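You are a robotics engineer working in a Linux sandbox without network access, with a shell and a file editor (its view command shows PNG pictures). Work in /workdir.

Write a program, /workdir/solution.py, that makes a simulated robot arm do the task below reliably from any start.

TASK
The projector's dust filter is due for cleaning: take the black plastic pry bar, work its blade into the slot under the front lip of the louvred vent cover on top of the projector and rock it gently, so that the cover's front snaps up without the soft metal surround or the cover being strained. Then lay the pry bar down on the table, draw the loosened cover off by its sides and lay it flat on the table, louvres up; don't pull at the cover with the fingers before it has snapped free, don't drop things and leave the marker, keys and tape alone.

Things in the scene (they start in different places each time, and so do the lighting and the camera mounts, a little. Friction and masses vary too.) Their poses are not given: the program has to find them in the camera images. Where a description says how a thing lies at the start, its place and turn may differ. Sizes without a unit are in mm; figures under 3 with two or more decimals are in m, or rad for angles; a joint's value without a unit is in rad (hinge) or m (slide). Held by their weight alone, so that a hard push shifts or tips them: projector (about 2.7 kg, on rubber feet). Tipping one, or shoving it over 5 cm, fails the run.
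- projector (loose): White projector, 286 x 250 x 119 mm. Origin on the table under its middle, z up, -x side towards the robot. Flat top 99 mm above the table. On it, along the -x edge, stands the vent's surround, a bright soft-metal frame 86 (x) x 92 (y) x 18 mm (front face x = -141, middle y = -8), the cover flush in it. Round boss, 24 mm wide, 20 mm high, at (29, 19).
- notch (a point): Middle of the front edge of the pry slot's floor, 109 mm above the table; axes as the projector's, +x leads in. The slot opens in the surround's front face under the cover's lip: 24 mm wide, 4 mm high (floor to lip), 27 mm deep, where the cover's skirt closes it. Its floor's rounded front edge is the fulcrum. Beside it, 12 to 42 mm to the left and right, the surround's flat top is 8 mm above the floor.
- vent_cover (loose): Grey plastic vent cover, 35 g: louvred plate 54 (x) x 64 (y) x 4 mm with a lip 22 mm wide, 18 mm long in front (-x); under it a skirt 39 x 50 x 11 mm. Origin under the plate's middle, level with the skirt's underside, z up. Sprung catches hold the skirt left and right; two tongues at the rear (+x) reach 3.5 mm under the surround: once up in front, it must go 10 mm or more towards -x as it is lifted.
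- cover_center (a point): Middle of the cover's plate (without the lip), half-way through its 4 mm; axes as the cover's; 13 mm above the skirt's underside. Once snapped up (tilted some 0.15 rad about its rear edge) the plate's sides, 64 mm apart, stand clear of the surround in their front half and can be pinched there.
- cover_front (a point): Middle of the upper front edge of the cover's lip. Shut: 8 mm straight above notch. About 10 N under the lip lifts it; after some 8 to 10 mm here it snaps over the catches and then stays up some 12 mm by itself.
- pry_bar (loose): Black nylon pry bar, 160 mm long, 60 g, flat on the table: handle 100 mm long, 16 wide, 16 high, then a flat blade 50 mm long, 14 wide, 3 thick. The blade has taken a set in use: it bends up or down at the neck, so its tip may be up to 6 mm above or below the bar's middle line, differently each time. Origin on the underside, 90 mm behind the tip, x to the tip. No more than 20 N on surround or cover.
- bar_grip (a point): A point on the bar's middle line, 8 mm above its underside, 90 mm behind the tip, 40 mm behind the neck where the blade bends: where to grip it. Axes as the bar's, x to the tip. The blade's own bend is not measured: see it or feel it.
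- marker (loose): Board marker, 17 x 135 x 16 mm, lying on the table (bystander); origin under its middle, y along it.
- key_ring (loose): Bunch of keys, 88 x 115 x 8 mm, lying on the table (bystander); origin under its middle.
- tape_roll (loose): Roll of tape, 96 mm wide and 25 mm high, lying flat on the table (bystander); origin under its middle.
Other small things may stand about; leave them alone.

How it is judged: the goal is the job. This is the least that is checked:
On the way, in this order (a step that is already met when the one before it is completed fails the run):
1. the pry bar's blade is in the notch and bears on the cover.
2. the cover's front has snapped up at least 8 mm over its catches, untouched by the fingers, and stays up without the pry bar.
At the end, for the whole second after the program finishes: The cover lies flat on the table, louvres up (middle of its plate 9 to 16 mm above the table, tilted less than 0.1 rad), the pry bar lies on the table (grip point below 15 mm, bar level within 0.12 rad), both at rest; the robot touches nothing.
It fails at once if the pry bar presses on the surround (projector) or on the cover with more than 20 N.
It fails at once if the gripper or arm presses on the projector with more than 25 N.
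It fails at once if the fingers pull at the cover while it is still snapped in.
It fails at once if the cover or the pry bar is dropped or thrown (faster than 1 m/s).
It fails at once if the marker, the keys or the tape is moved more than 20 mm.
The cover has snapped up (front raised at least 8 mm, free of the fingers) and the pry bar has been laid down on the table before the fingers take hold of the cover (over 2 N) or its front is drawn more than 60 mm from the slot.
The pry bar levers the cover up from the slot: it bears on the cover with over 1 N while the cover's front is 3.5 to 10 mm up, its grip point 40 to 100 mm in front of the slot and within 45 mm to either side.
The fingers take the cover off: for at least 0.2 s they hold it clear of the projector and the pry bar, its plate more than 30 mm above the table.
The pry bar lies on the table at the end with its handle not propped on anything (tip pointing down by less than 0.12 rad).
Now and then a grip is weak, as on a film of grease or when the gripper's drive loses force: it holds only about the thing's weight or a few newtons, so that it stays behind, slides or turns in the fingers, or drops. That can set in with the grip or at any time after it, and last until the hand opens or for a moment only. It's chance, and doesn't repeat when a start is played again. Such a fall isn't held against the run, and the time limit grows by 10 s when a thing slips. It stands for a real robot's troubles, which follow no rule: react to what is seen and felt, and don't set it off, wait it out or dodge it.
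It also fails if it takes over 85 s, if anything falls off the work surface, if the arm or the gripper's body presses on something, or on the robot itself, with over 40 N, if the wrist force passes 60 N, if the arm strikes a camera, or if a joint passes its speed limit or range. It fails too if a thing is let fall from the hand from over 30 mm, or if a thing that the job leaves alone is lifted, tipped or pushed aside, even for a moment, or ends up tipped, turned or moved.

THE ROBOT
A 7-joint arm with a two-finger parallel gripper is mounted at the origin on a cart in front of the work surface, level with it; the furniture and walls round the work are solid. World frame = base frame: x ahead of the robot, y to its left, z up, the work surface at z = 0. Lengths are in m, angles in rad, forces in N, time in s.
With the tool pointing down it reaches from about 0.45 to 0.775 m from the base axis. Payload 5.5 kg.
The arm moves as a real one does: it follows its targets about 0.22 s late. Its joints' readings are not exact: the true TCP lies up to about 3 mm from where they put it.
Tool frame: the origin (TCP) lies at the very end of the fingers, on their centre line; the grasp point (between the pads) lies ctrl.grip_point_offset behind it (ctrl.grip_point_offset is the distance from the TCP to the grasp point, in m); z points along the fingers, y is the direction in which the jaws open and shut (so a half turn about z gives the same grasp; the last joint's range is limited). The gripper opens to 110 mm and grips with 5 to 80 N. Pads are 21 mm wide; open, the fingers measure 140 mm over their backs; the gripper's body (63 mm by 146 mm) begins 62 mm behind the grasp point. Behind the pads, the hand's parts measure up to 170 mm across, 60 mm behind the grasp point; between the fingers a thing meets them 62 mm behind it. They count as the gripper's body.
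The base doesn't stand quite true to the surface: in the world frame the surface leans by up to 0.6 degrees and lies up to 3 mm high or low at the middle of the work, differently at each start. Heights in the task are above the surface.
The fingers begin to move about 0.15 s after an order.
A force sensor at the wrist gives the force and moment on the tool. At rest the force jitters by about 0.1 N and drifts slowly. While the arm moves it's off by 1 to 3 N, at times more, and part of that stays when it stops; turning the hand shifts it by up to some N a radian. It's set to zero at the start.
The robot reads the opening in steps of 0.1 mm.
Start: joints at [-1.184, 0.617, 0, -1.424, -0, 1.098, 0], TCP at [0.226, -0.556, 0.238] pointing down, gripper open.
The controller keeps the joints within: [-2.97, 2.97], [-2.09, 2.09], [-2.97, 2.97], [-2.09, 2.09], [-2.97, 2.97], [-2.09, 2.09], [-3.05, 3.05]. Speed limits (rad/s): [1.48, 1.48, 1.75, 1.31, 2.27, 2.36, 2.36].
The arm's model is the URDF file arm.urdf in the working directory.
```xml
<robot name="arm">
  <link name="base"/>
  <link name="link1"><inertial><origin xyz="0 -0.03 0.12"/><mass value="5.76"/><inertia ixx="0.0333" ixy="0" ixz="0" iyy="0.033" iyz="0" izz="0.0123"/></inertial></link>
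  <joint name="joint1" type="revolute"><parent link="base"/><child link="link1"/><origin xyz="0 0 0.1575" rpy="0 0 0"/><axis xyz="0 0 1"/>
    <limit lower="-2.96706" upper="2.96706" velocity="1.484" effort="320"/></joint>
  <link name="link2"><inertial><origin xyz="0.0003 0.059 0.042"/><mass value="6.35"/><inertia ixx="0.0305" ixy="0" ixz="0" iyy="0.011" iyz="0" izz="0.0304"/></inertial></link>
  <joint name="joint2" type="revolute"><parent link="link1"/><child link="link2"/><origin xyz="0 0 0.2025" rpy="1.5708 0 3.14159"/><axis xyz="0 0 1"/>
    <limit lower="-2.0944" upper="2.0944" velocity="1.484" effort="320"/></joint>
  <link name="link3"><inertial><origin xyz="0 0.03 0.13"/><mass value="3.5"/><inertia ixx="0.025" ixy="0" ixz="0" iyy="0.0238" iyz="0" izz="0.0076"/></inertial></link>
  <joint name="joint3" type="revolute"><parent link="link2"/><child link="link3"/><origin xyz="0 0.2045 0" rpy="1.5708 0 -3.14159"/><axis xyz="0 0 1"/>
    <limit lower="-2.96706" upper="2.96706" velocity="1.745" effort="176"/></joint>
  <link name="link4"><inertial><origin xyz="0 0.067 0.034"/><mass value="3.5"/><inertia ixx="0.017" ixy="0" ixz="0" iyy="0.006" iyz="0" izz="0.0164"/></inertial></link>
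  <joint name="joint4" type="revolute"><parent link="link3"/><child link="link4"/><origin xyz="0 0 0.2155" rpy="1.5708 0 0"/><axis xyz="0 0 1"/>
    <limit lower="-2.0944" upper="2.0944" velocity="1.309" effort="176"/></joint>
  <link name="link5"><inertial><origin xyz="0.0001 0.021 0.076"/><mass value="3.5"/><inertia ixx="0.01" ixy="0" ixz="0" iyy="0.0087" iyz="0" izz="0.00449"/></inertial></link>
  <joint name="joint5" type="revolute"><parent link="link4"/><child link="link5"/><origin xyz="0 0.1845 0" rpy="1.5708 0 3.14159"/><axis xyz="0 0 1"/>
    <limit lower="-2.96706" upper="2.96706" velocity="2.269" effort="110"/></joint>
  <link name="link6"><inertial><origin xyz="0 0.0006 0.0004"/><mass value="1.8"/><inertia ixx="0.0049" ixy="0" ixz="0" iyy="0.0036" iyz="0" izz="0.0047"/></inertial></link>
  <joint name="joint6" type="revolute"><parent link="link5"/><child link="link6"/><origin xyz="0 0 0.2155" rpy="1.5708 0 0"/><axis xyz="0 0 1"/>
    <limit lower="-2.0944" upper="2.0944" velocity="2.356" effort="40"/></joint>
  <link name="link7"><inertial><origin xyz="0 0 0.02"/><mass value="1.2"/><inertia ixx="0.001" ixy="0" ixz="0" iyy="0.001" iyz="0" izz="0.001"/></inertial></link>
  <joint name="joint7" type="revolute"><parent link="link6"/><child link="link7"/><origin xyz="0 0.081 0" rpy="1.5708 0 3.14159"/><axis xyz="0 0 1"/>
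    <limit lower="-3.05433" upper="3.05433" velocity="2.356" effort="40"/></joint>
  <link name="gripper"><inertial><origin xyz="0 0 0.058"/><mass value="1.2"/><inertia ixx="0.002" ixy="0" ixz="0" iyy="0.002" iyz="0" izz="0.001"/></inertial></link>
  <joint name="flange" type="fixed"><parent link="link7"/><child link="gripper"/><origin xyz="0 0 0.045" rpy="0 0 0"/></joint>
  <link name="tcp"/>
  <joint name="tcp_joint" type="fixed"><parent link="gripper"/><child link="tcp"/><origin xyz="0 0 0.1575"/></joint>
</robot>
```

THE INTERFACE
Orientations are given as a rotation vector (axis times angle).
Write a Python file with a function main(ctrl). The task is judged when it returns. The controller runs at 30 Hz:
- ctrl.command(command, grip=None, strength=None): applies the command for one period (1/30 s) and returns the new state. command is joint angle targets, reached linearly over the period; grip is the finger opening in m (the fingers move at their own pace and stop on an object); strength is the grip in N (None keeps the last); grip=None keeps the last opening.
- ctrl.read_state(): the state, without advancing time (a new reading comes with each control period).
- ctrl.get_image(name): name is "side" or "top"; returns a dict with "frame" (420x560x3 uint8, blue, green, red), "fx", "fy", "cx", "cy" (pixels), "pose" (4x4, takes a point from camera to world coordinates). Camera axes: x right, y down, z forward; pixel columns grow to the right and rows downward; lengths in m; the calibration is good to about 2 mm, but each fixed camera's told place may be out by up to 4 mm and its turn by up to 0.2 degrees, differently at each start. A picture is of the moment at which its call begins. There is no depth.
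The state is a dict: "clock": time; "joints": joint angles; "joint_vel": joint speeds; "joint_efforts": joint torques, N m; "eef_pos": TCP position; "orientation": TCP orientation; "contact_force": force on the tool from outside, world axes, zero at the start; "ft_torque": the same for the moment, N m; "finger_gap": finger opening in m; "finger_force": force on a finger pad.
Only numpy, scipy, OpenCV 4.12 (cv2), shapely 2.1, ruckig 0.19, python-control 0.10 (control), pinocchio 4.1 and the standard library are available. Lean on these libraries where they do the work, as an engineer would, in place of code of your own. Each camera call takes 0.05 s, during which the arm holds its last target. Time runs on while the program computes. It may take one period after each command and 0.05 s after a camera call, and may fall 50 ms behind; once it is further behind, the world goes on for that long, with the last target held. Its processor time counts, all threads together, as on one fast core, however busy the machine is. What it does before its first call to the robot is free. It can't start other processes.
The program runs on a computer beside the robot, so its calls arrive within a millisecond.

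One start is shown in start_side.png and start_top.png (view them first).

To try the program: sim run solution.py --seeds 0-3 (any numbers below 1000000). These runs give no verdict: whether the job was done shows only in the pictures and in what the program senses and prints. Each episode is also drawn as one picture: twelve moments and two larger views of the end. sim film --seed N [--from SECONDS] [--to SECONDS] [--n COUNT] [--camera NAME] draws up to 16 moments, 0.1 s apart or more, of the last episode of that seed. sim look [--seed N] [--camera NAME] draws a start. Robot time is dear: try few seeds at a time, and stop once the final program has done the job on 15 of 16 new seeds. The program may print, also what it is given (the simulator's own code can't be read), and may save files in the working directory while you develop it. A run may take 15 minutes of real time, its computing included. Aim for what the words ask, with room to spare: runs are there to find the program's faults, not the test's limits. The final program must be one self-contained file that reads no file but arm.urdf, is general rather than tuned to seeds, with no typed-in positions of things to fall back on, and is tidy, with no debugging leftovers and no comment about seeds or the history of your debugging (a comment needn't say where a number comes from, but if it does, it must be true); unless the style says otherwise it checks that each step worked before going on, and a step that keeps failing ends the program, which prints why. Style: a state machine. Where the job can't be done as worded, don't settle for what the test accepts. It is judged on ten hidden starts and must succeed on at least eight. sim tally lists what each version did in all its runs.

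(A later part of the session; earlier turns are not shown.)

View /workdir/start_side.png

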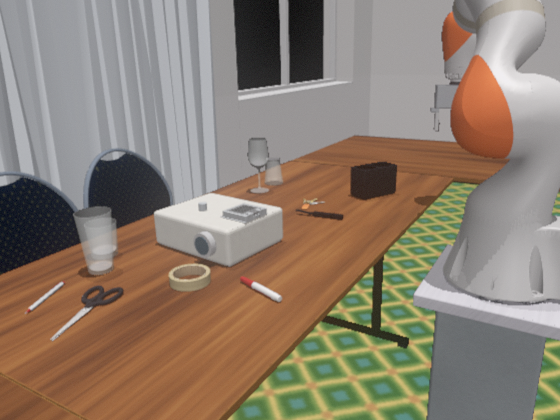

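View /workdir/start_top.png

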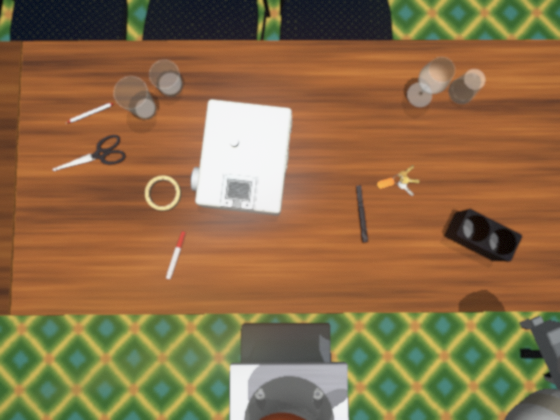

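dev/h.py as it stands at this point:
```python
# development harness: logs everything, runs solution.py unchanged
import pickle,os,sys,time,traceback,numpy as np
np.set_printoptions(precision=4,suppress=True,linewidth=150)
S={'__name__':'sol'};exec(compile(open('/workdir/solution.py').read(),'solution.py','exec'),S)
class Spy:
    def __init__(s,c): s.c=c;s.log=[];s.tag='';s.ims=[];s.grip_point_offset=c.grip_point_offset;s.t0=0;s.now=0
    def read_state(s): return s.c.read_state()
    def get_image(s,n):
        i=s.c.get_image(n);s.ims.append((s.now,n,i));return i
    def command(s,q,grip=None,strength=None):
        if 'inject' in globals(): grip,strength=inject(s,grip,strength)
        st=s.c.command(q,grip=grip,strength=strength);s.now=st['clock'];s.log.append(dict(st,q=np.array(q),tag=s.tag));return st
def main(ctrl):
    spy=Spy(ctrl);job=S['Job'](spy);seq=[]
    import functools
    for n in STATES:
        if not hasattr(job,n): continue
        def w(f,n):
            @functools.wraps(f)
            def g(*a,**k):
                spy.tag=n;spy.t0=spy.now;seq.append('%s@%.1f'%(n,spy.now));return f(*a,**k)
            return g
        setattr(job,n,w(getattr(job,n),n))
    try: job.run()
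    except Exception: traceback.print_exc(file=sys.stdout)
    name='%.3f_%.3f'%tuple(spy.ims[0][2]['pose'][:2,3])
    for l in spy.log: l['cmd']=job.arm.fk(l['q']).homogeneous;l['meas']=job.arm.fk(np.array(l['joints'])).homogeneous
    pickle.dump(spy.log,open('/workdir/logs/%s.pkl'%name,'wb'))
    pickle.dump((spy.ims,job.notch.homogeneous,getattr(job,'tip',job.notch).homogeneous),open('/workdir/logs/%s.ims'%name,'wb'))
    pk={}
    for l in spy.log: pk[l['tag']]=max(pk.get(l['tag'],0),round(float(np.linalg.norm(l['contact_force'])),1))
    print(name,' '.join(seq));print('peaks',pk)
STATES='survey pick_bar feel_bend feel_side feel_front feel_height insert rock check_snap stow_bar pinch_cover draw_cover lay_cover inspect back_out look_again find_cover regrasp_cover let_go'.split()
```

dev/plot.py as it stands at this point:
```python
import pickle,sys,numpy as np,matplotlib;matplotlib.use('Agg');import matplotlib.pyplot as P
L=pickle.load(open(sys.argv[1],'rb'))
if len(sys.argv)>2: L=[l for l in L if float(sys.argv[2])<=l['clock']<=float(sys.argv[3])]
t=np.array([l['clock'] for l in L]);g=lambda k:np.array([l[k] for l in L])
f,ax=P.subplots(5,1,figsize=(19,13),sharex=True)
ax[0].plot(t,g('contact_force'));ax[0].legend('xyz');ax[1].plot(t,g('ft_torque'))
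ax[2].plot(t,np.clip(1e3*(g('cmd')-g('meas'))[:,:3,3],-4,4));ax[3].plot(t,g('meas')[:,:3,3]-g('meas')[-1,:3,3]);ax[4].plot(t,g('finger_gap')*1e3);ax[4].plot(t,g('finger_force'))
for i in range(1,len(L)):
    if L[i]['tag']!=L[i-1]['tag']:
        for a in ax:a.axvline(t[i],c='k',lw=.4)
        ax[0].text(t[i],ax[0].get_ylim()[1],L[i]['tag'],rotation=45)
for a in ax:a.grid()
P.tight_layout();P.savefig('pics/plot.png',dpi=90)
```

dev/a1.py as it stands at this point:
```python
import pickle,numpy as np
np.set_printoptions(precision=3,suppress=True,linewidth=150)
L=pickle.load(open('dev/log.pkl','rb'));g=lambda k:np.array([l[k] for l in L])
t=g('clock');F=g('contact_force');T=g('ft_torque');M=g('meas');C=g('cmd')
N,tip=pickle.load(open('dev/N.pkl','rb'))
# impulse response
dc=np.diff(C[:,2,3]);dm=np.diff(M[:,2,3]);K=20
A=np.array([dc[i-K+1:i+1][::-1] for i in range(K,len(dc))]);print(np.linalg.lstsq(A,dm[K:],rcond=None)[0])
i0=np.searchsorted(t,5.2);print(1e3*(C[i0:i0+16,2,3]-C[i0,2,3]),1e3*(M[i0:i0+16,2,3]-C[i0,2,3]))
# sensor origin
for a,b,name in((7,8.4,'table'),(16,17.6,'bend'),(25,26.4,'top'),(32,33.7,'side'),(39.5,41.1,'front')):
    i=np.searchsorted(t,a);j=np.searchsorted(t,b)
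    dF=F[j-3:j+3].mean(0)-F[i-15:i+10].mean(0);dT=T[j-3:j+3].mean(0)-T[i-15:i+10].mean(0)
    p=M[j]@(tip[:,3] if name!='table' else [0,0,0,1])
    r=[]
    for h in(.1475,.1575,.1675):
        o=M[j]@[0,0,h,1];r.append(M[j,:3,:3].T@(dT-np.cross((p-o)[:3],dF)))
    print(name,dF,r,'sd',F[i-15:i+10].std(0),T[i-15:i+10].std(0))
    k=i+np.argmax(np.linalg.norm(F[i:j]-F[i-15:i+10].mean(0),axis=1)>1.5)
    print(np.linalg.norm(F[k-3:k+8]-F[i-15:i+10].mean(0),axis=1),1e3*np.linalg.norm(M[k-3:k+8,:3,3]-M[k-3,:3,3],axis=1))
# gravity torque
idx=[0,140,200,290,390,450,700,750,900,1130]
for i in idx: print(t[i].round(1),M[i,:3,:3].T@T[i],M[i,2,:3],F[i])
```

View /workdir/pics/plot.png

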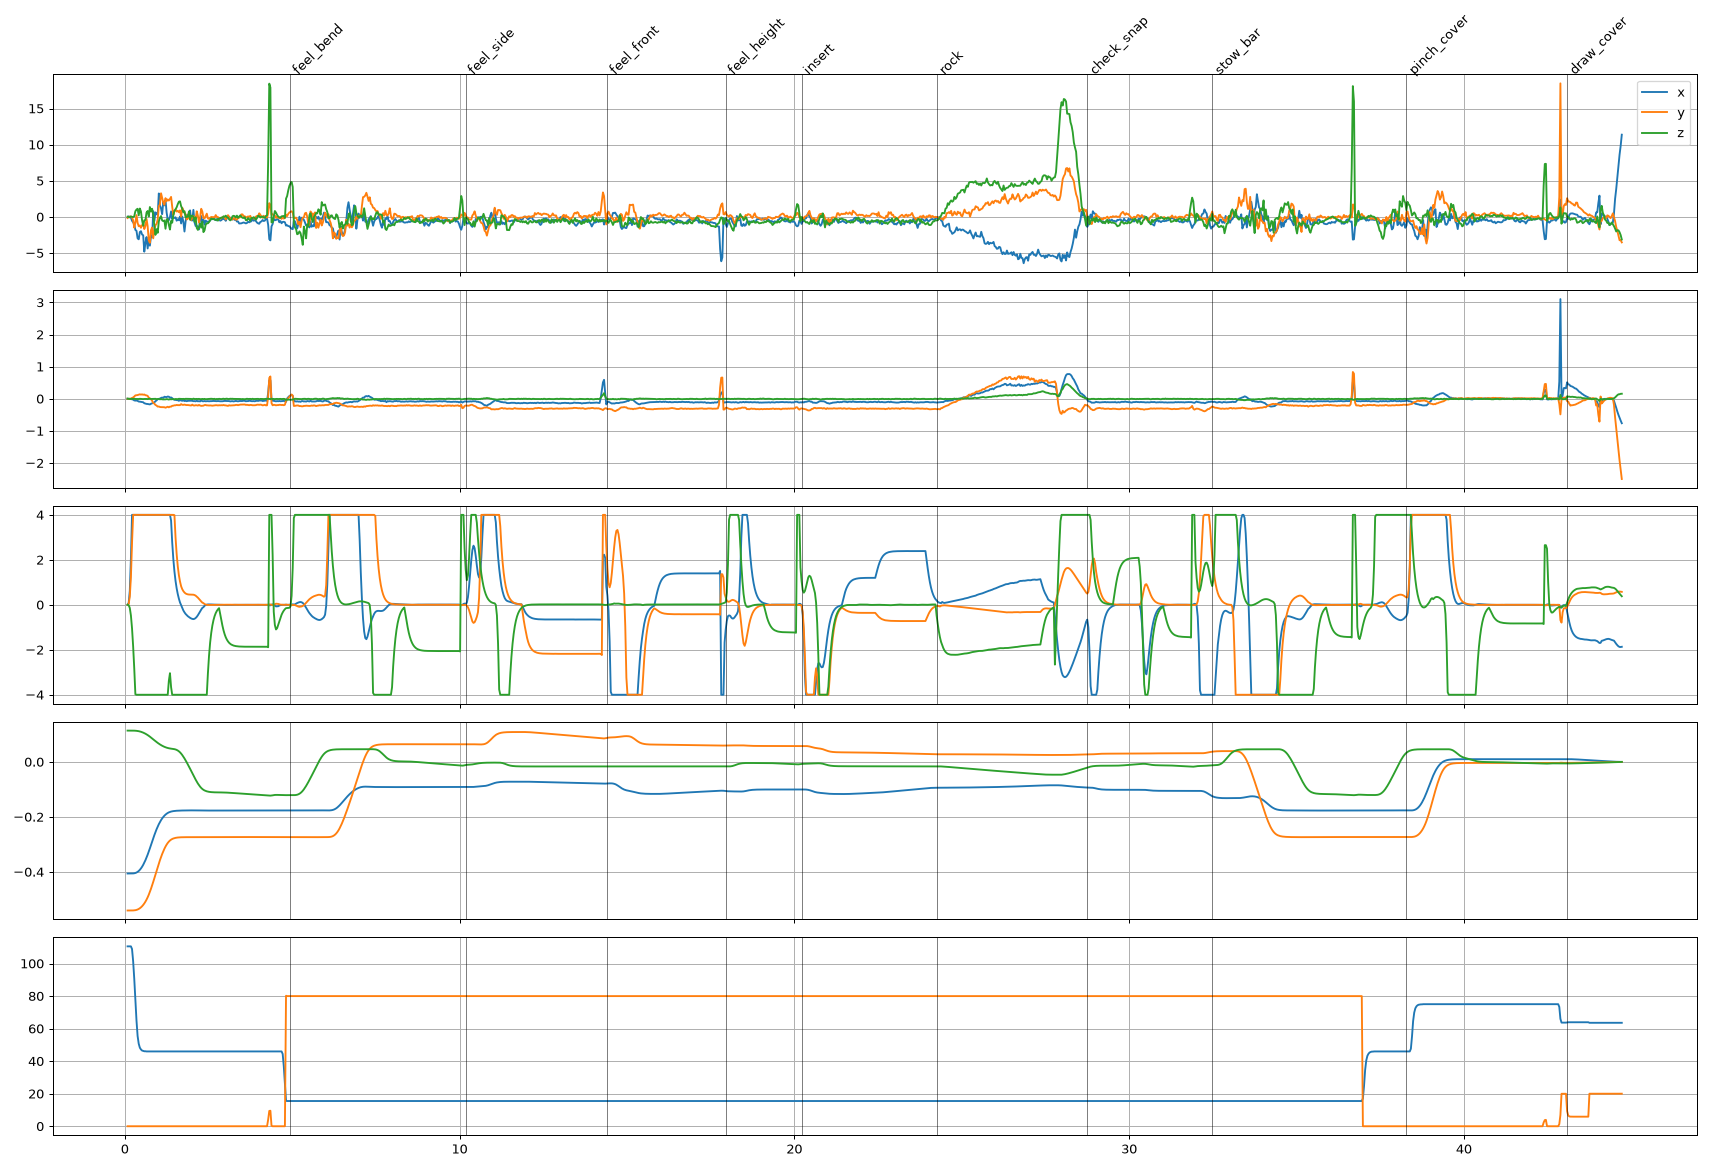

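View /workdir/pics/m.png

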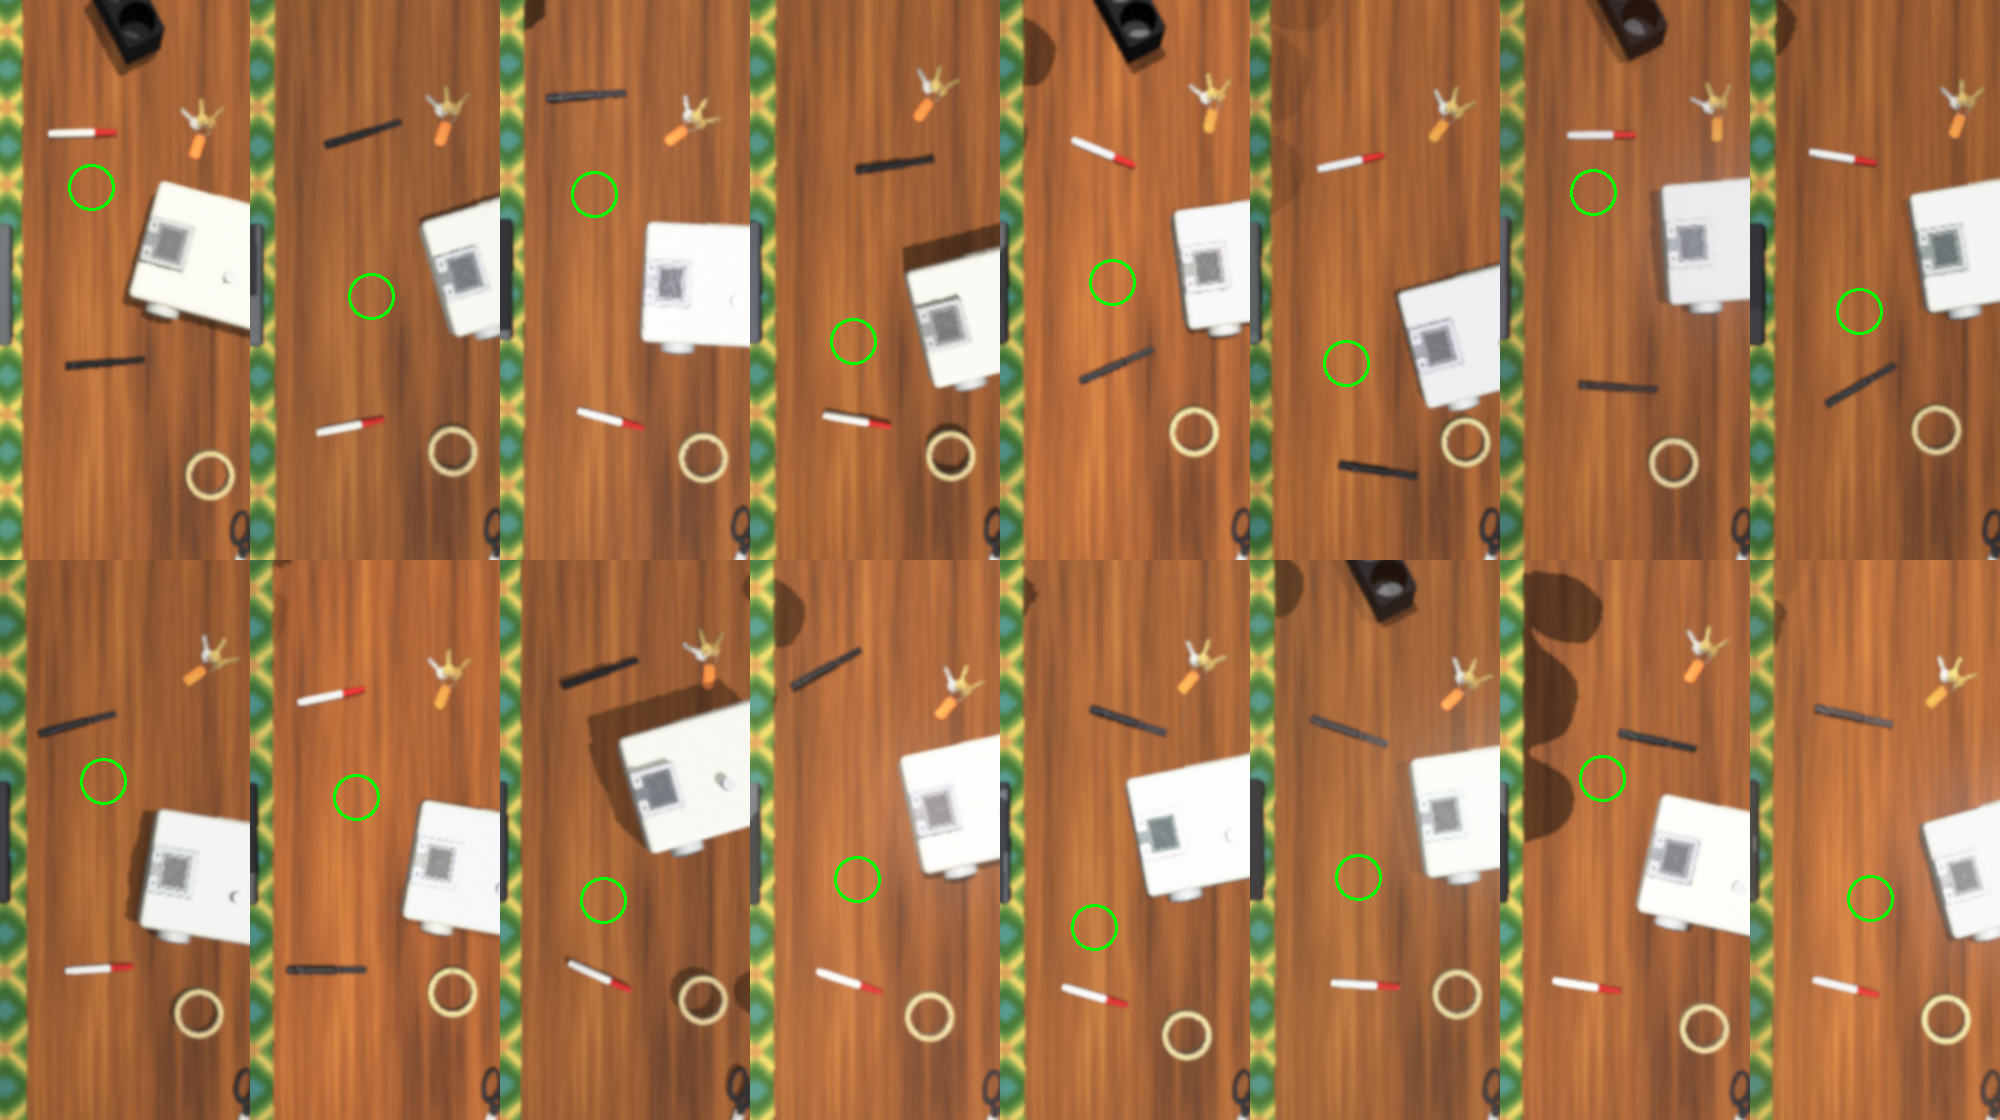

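```bash
cd /workdir; cat > dev/plot2.py <<'E'
import pickle,sys,numpy as np,matplotlib;matplotlib.use('Agg');import matplotlib.pyplot as P
n=sys.argv[1];L0=pickle.load(open('logs/%s.pkl'%n,'rb'));_,N,tip=pickle.load(open('logs/%s.ims'%n,'rb'))
groups=[a.split(',') for a in sys.argv[2:]]
f,AX=P.subplots(4,len(groups),figsize=(19,12),sharex='col',squeeze=False)
for tags,ax in zip(groups,AX.T):
    L=[l for l in L0 if l['tag'] in tags];g=lambda k:np.array([l[k] for l in L]);t=g('clock')
    R=N[:3,:3];F=g('contact_force')@R;M=np.linalg.inv(N)@g('meas');T=g('ft_torque')@R
    held=g('finger_gap')<.03
    T[:,1]+=np.where(held,1.575,1.47)*-M[:,2,0]
    ax[0].plot(t,F);ax[0].legend('xyz')
    r=(M@np.array([0,0,.2025,1]))[:,:3]
    ax[1].plot(t,T+np.cross(r,F));ax[1].plot(t,T[:,1],'k',lw=.5);ax[1].set_title('moment about notch')
    p=(M@tip)[:,:3,3] if held.mean()>.5 else M[:,:3,3]
    ax[2].plot(t,np.clip(1e3*p,-20,40));ax[3].plot(t,g('finger_force'));ax[3].plot(t,g('finger_gap')*1e3);ax[3].plot(t,100*(M@tip)[:,2,0])
    for a in ax:a.grid()
P.tight_layout();P.savefig('pics/plot.png',dpi=90)
E
python3 dev/plot2.py 0.460_0.016 insert,rock,check_snap pinch_cover,draw_cover; sim film --seed 0 --from 26 --to 45 --n 4 --camera side
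python3 - <<'E'
import pickle,numpy as np
np.set_printoptions(precision=4,suppress=True)
for f,ts in(('logs/0.460_0.016.pkl',[(13,14.0,14.7),(16.5,17.5,18.1)]),('dev/log.pkl',[(31,32.8,34.3),(38,40,41.7)])):
  L=pickle.load(open(f,'rb'));g=lambda k:np.array([l[k] for l in L]);t=g('clock');W=np.c_[g('contact_force'),g('ft_torque')]
  for a,b,c in ts:
    W0=W[(t>a)&(t<b)].mean(0);print((W[(t>b)&(t<c)]-W0)[::1 if c-b<1 else 4])
E
```

View /workdir/pics/plot.png

```text
picture: /workdir/pics/part_1_0.png
[[-0.1537  0.2166  0.0064  0.0083 -0.0004 -0.0102]
 [-0.1528  0.4816 -0.0558  0.0085 -0.0042 -0.0008]
 [-0.0902  0.315   0.3553  0.0136  0.0019 -0.0029]
 [ 0.0916  0.0587  0.151   0.0073 -0.0024  0.0039]
 [-0.0624  0.5807 -0.0477  0.0041  0.0005 -0.0018]
 [ 0.003   0.1174  0.2188 -0.0008 -0.01    0.0045]
 [ 0.1744  0.6556 -0.0784  0.1507 -0.0175  0.0392]
 [ 0.2371  2.0597  0.0314  0.3983 -0.0341  0.0872]
 [ 0.2977  3.2927 -0.0149  0.6413 -0.0546  0.1282]
 [-0.4264  2.7747  0.155   0.7214 -0.0208  0.1817]
 [-0.0924  0.8941 -0.1035  0.3088  0.0004  0.0859]
 [ 0.1245 -1.1307  0.0688 -0.0454  0.0021  0.0128]
 [ 0.6539  0.3911 -0.0053  0.0311 -0.0272 -0.01  ]
 [ 0.2799  0.6356 -0.2591  0.0396 -0.0221 -0.0025]
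 [ 0.2501  0.2225  0.0742  0.0205 -0.0169 -0.0083]
 [ 0.434   0.0347  0.0923  0.0017 -0.0283 -0.0035]
 [ 0.6664 -0.3172 -0.1704 -0.0189 -0.0326 -0.0064]
 [ 1.181  -0.3196 -0.5484 -0.0104 -0.0612  0.0053]
 [ 1.1881 -0.73   -0.1594 -0.0177 -0.0765 -0.0093]
 [ 1.224  -0.5793 -0.1423 -0.0081 -0.0882 -0.0025]
 [ 0.9481 -0.2003 -0.0879  0.0009 -0.0677 -0.0106]]
[[-0.1464 -0.3803 -0.5651 -0.0187  0.0051  0.006 ]
 [-0.1648 -0.2968 -0.5788 -0.0098 -0.0034  0.0046]
 [-0.2332 -0.2777 -0.5848 -0.019  -0.0007  0.0049]
 [-0.2338 -0.1193 -0.631  -0.0019  0.0005  0.0067]
 [-0.2984 -0.2288 -0.7155 -0.006  -0.001  -0.0057]
 [-0.6737 -0.0603 -0.4225 -0.0061  0.0044  0.0038]
 [-0.7019  0.336  -0.2568  0.006   0.0083 -0.0021]
 [-0.7296  0.2592 -0.1437  0.0522  0.1201 -0.0067]
 [-3.849   1.1675  0.3205  0.2184  0.6565 -0.0002]
 [-5.532   1.6954  0.6352  0.3013  0.9628 -0.0032]
 [-5.0005  1.8879  0.5537  0.3157  0.9698  0.0026]
 [ 0.4417  0.3833 -0.2998  0.0124 -0.0299  0.0007]
 [ 0.2782  0.3592 -0.18   -0.0104 -0.0227  0.0069]
 [-0.4074  0.6892  0.5363  0.001   0.0267  0.0027]
 [-0.7836  0.2846  0.349   0.004   0.0318  0.0034]
 [-0.3073  0.1536  0.0693  0.0086  0.008   0.0048]
 [ 0.1945  0.0609  0.1444  0.0057 -0.0039  0.0057]
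 [ 0.3888  0.2674 -0.3071  0.0023 -0.0104 -0.0036]]
[[-0.2831 -0.2091  0.4624  0.0059  0.0207 -0.0007]
 [-0.3052 -0.1724  0.0012 -0.0003  0.0182  0.0016]
 [-0.0012  1.4598  0.3687  0.2436 -0.0114 -0.0396]
 [ 1.3597  5.5238  0.2296  0.9364 -0.1854 -0.1655]
 [ 2.0689  7.3836 -0.0146  1.2849 -0.2914 -0.2348]
 [ 2.0282  8.3356 -0.0422  1.4126 -0.3364 -0.2555]
 [ 2.075   8.3988 -0.2028  1.4418 -0.3455 -0.2678]
 [ 2.1196  8.3784 -0.1413  1.4481 -0.345  -0.2724]
 [ 2.0006  8.3833 -0.1112  1.4551 -0.3478 -0.2583]
 [ 1.6646  8.2827 -0.0526  1.4134 -0.3053 -0.2568]
 [ 1.6083  7.1073  0.0699  1.2258 -0.2356 -0.2228]
 [ 0.7658  4.5551  0.0808  0.7916 -0.1379 -0.1391]]
[[  0.0831   0.0899  -0.1258  -0.0004  -0.0082  -0.0011]
 [ -0.2413   0.0221  -0.2885   0.0039   0.0055   0.006 ]
 [ -0.0903   0.0788   0.047   -0.0026   0.0028   0.007 ]
 [ -0.113    0.0586   0.1059   0.0018   0.0043   0.0036]
 [ -3.7328   1.2468   0.5641   0.2002   0.6713   0.0036]
 [ -8.0265   2.3115   1.4434   0.4129   1.4438   0.0167]
 [ -9.7275   3.1779   1.6116   0.495    1.7252   0.0083]
 [-10.6134   3.145    1.6782   0.5217   1.829    0.0189]
 [-10.685    3.225    1.7235   0.5256   1.8595   0.012 ]
 [-10.7104   3.2089   1.6967   0.5364   1.8592   0.0109]
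 [-10.2879   3.1178   1.5698   0.5202   1.8021   0.0156]
 [ -8.5427   3.099    1.3289   0.4438   1.5077   0.0014]
 [ -4.5345   1.8989   0.6824   0.2889   0.7836  -0.001 ]]
```

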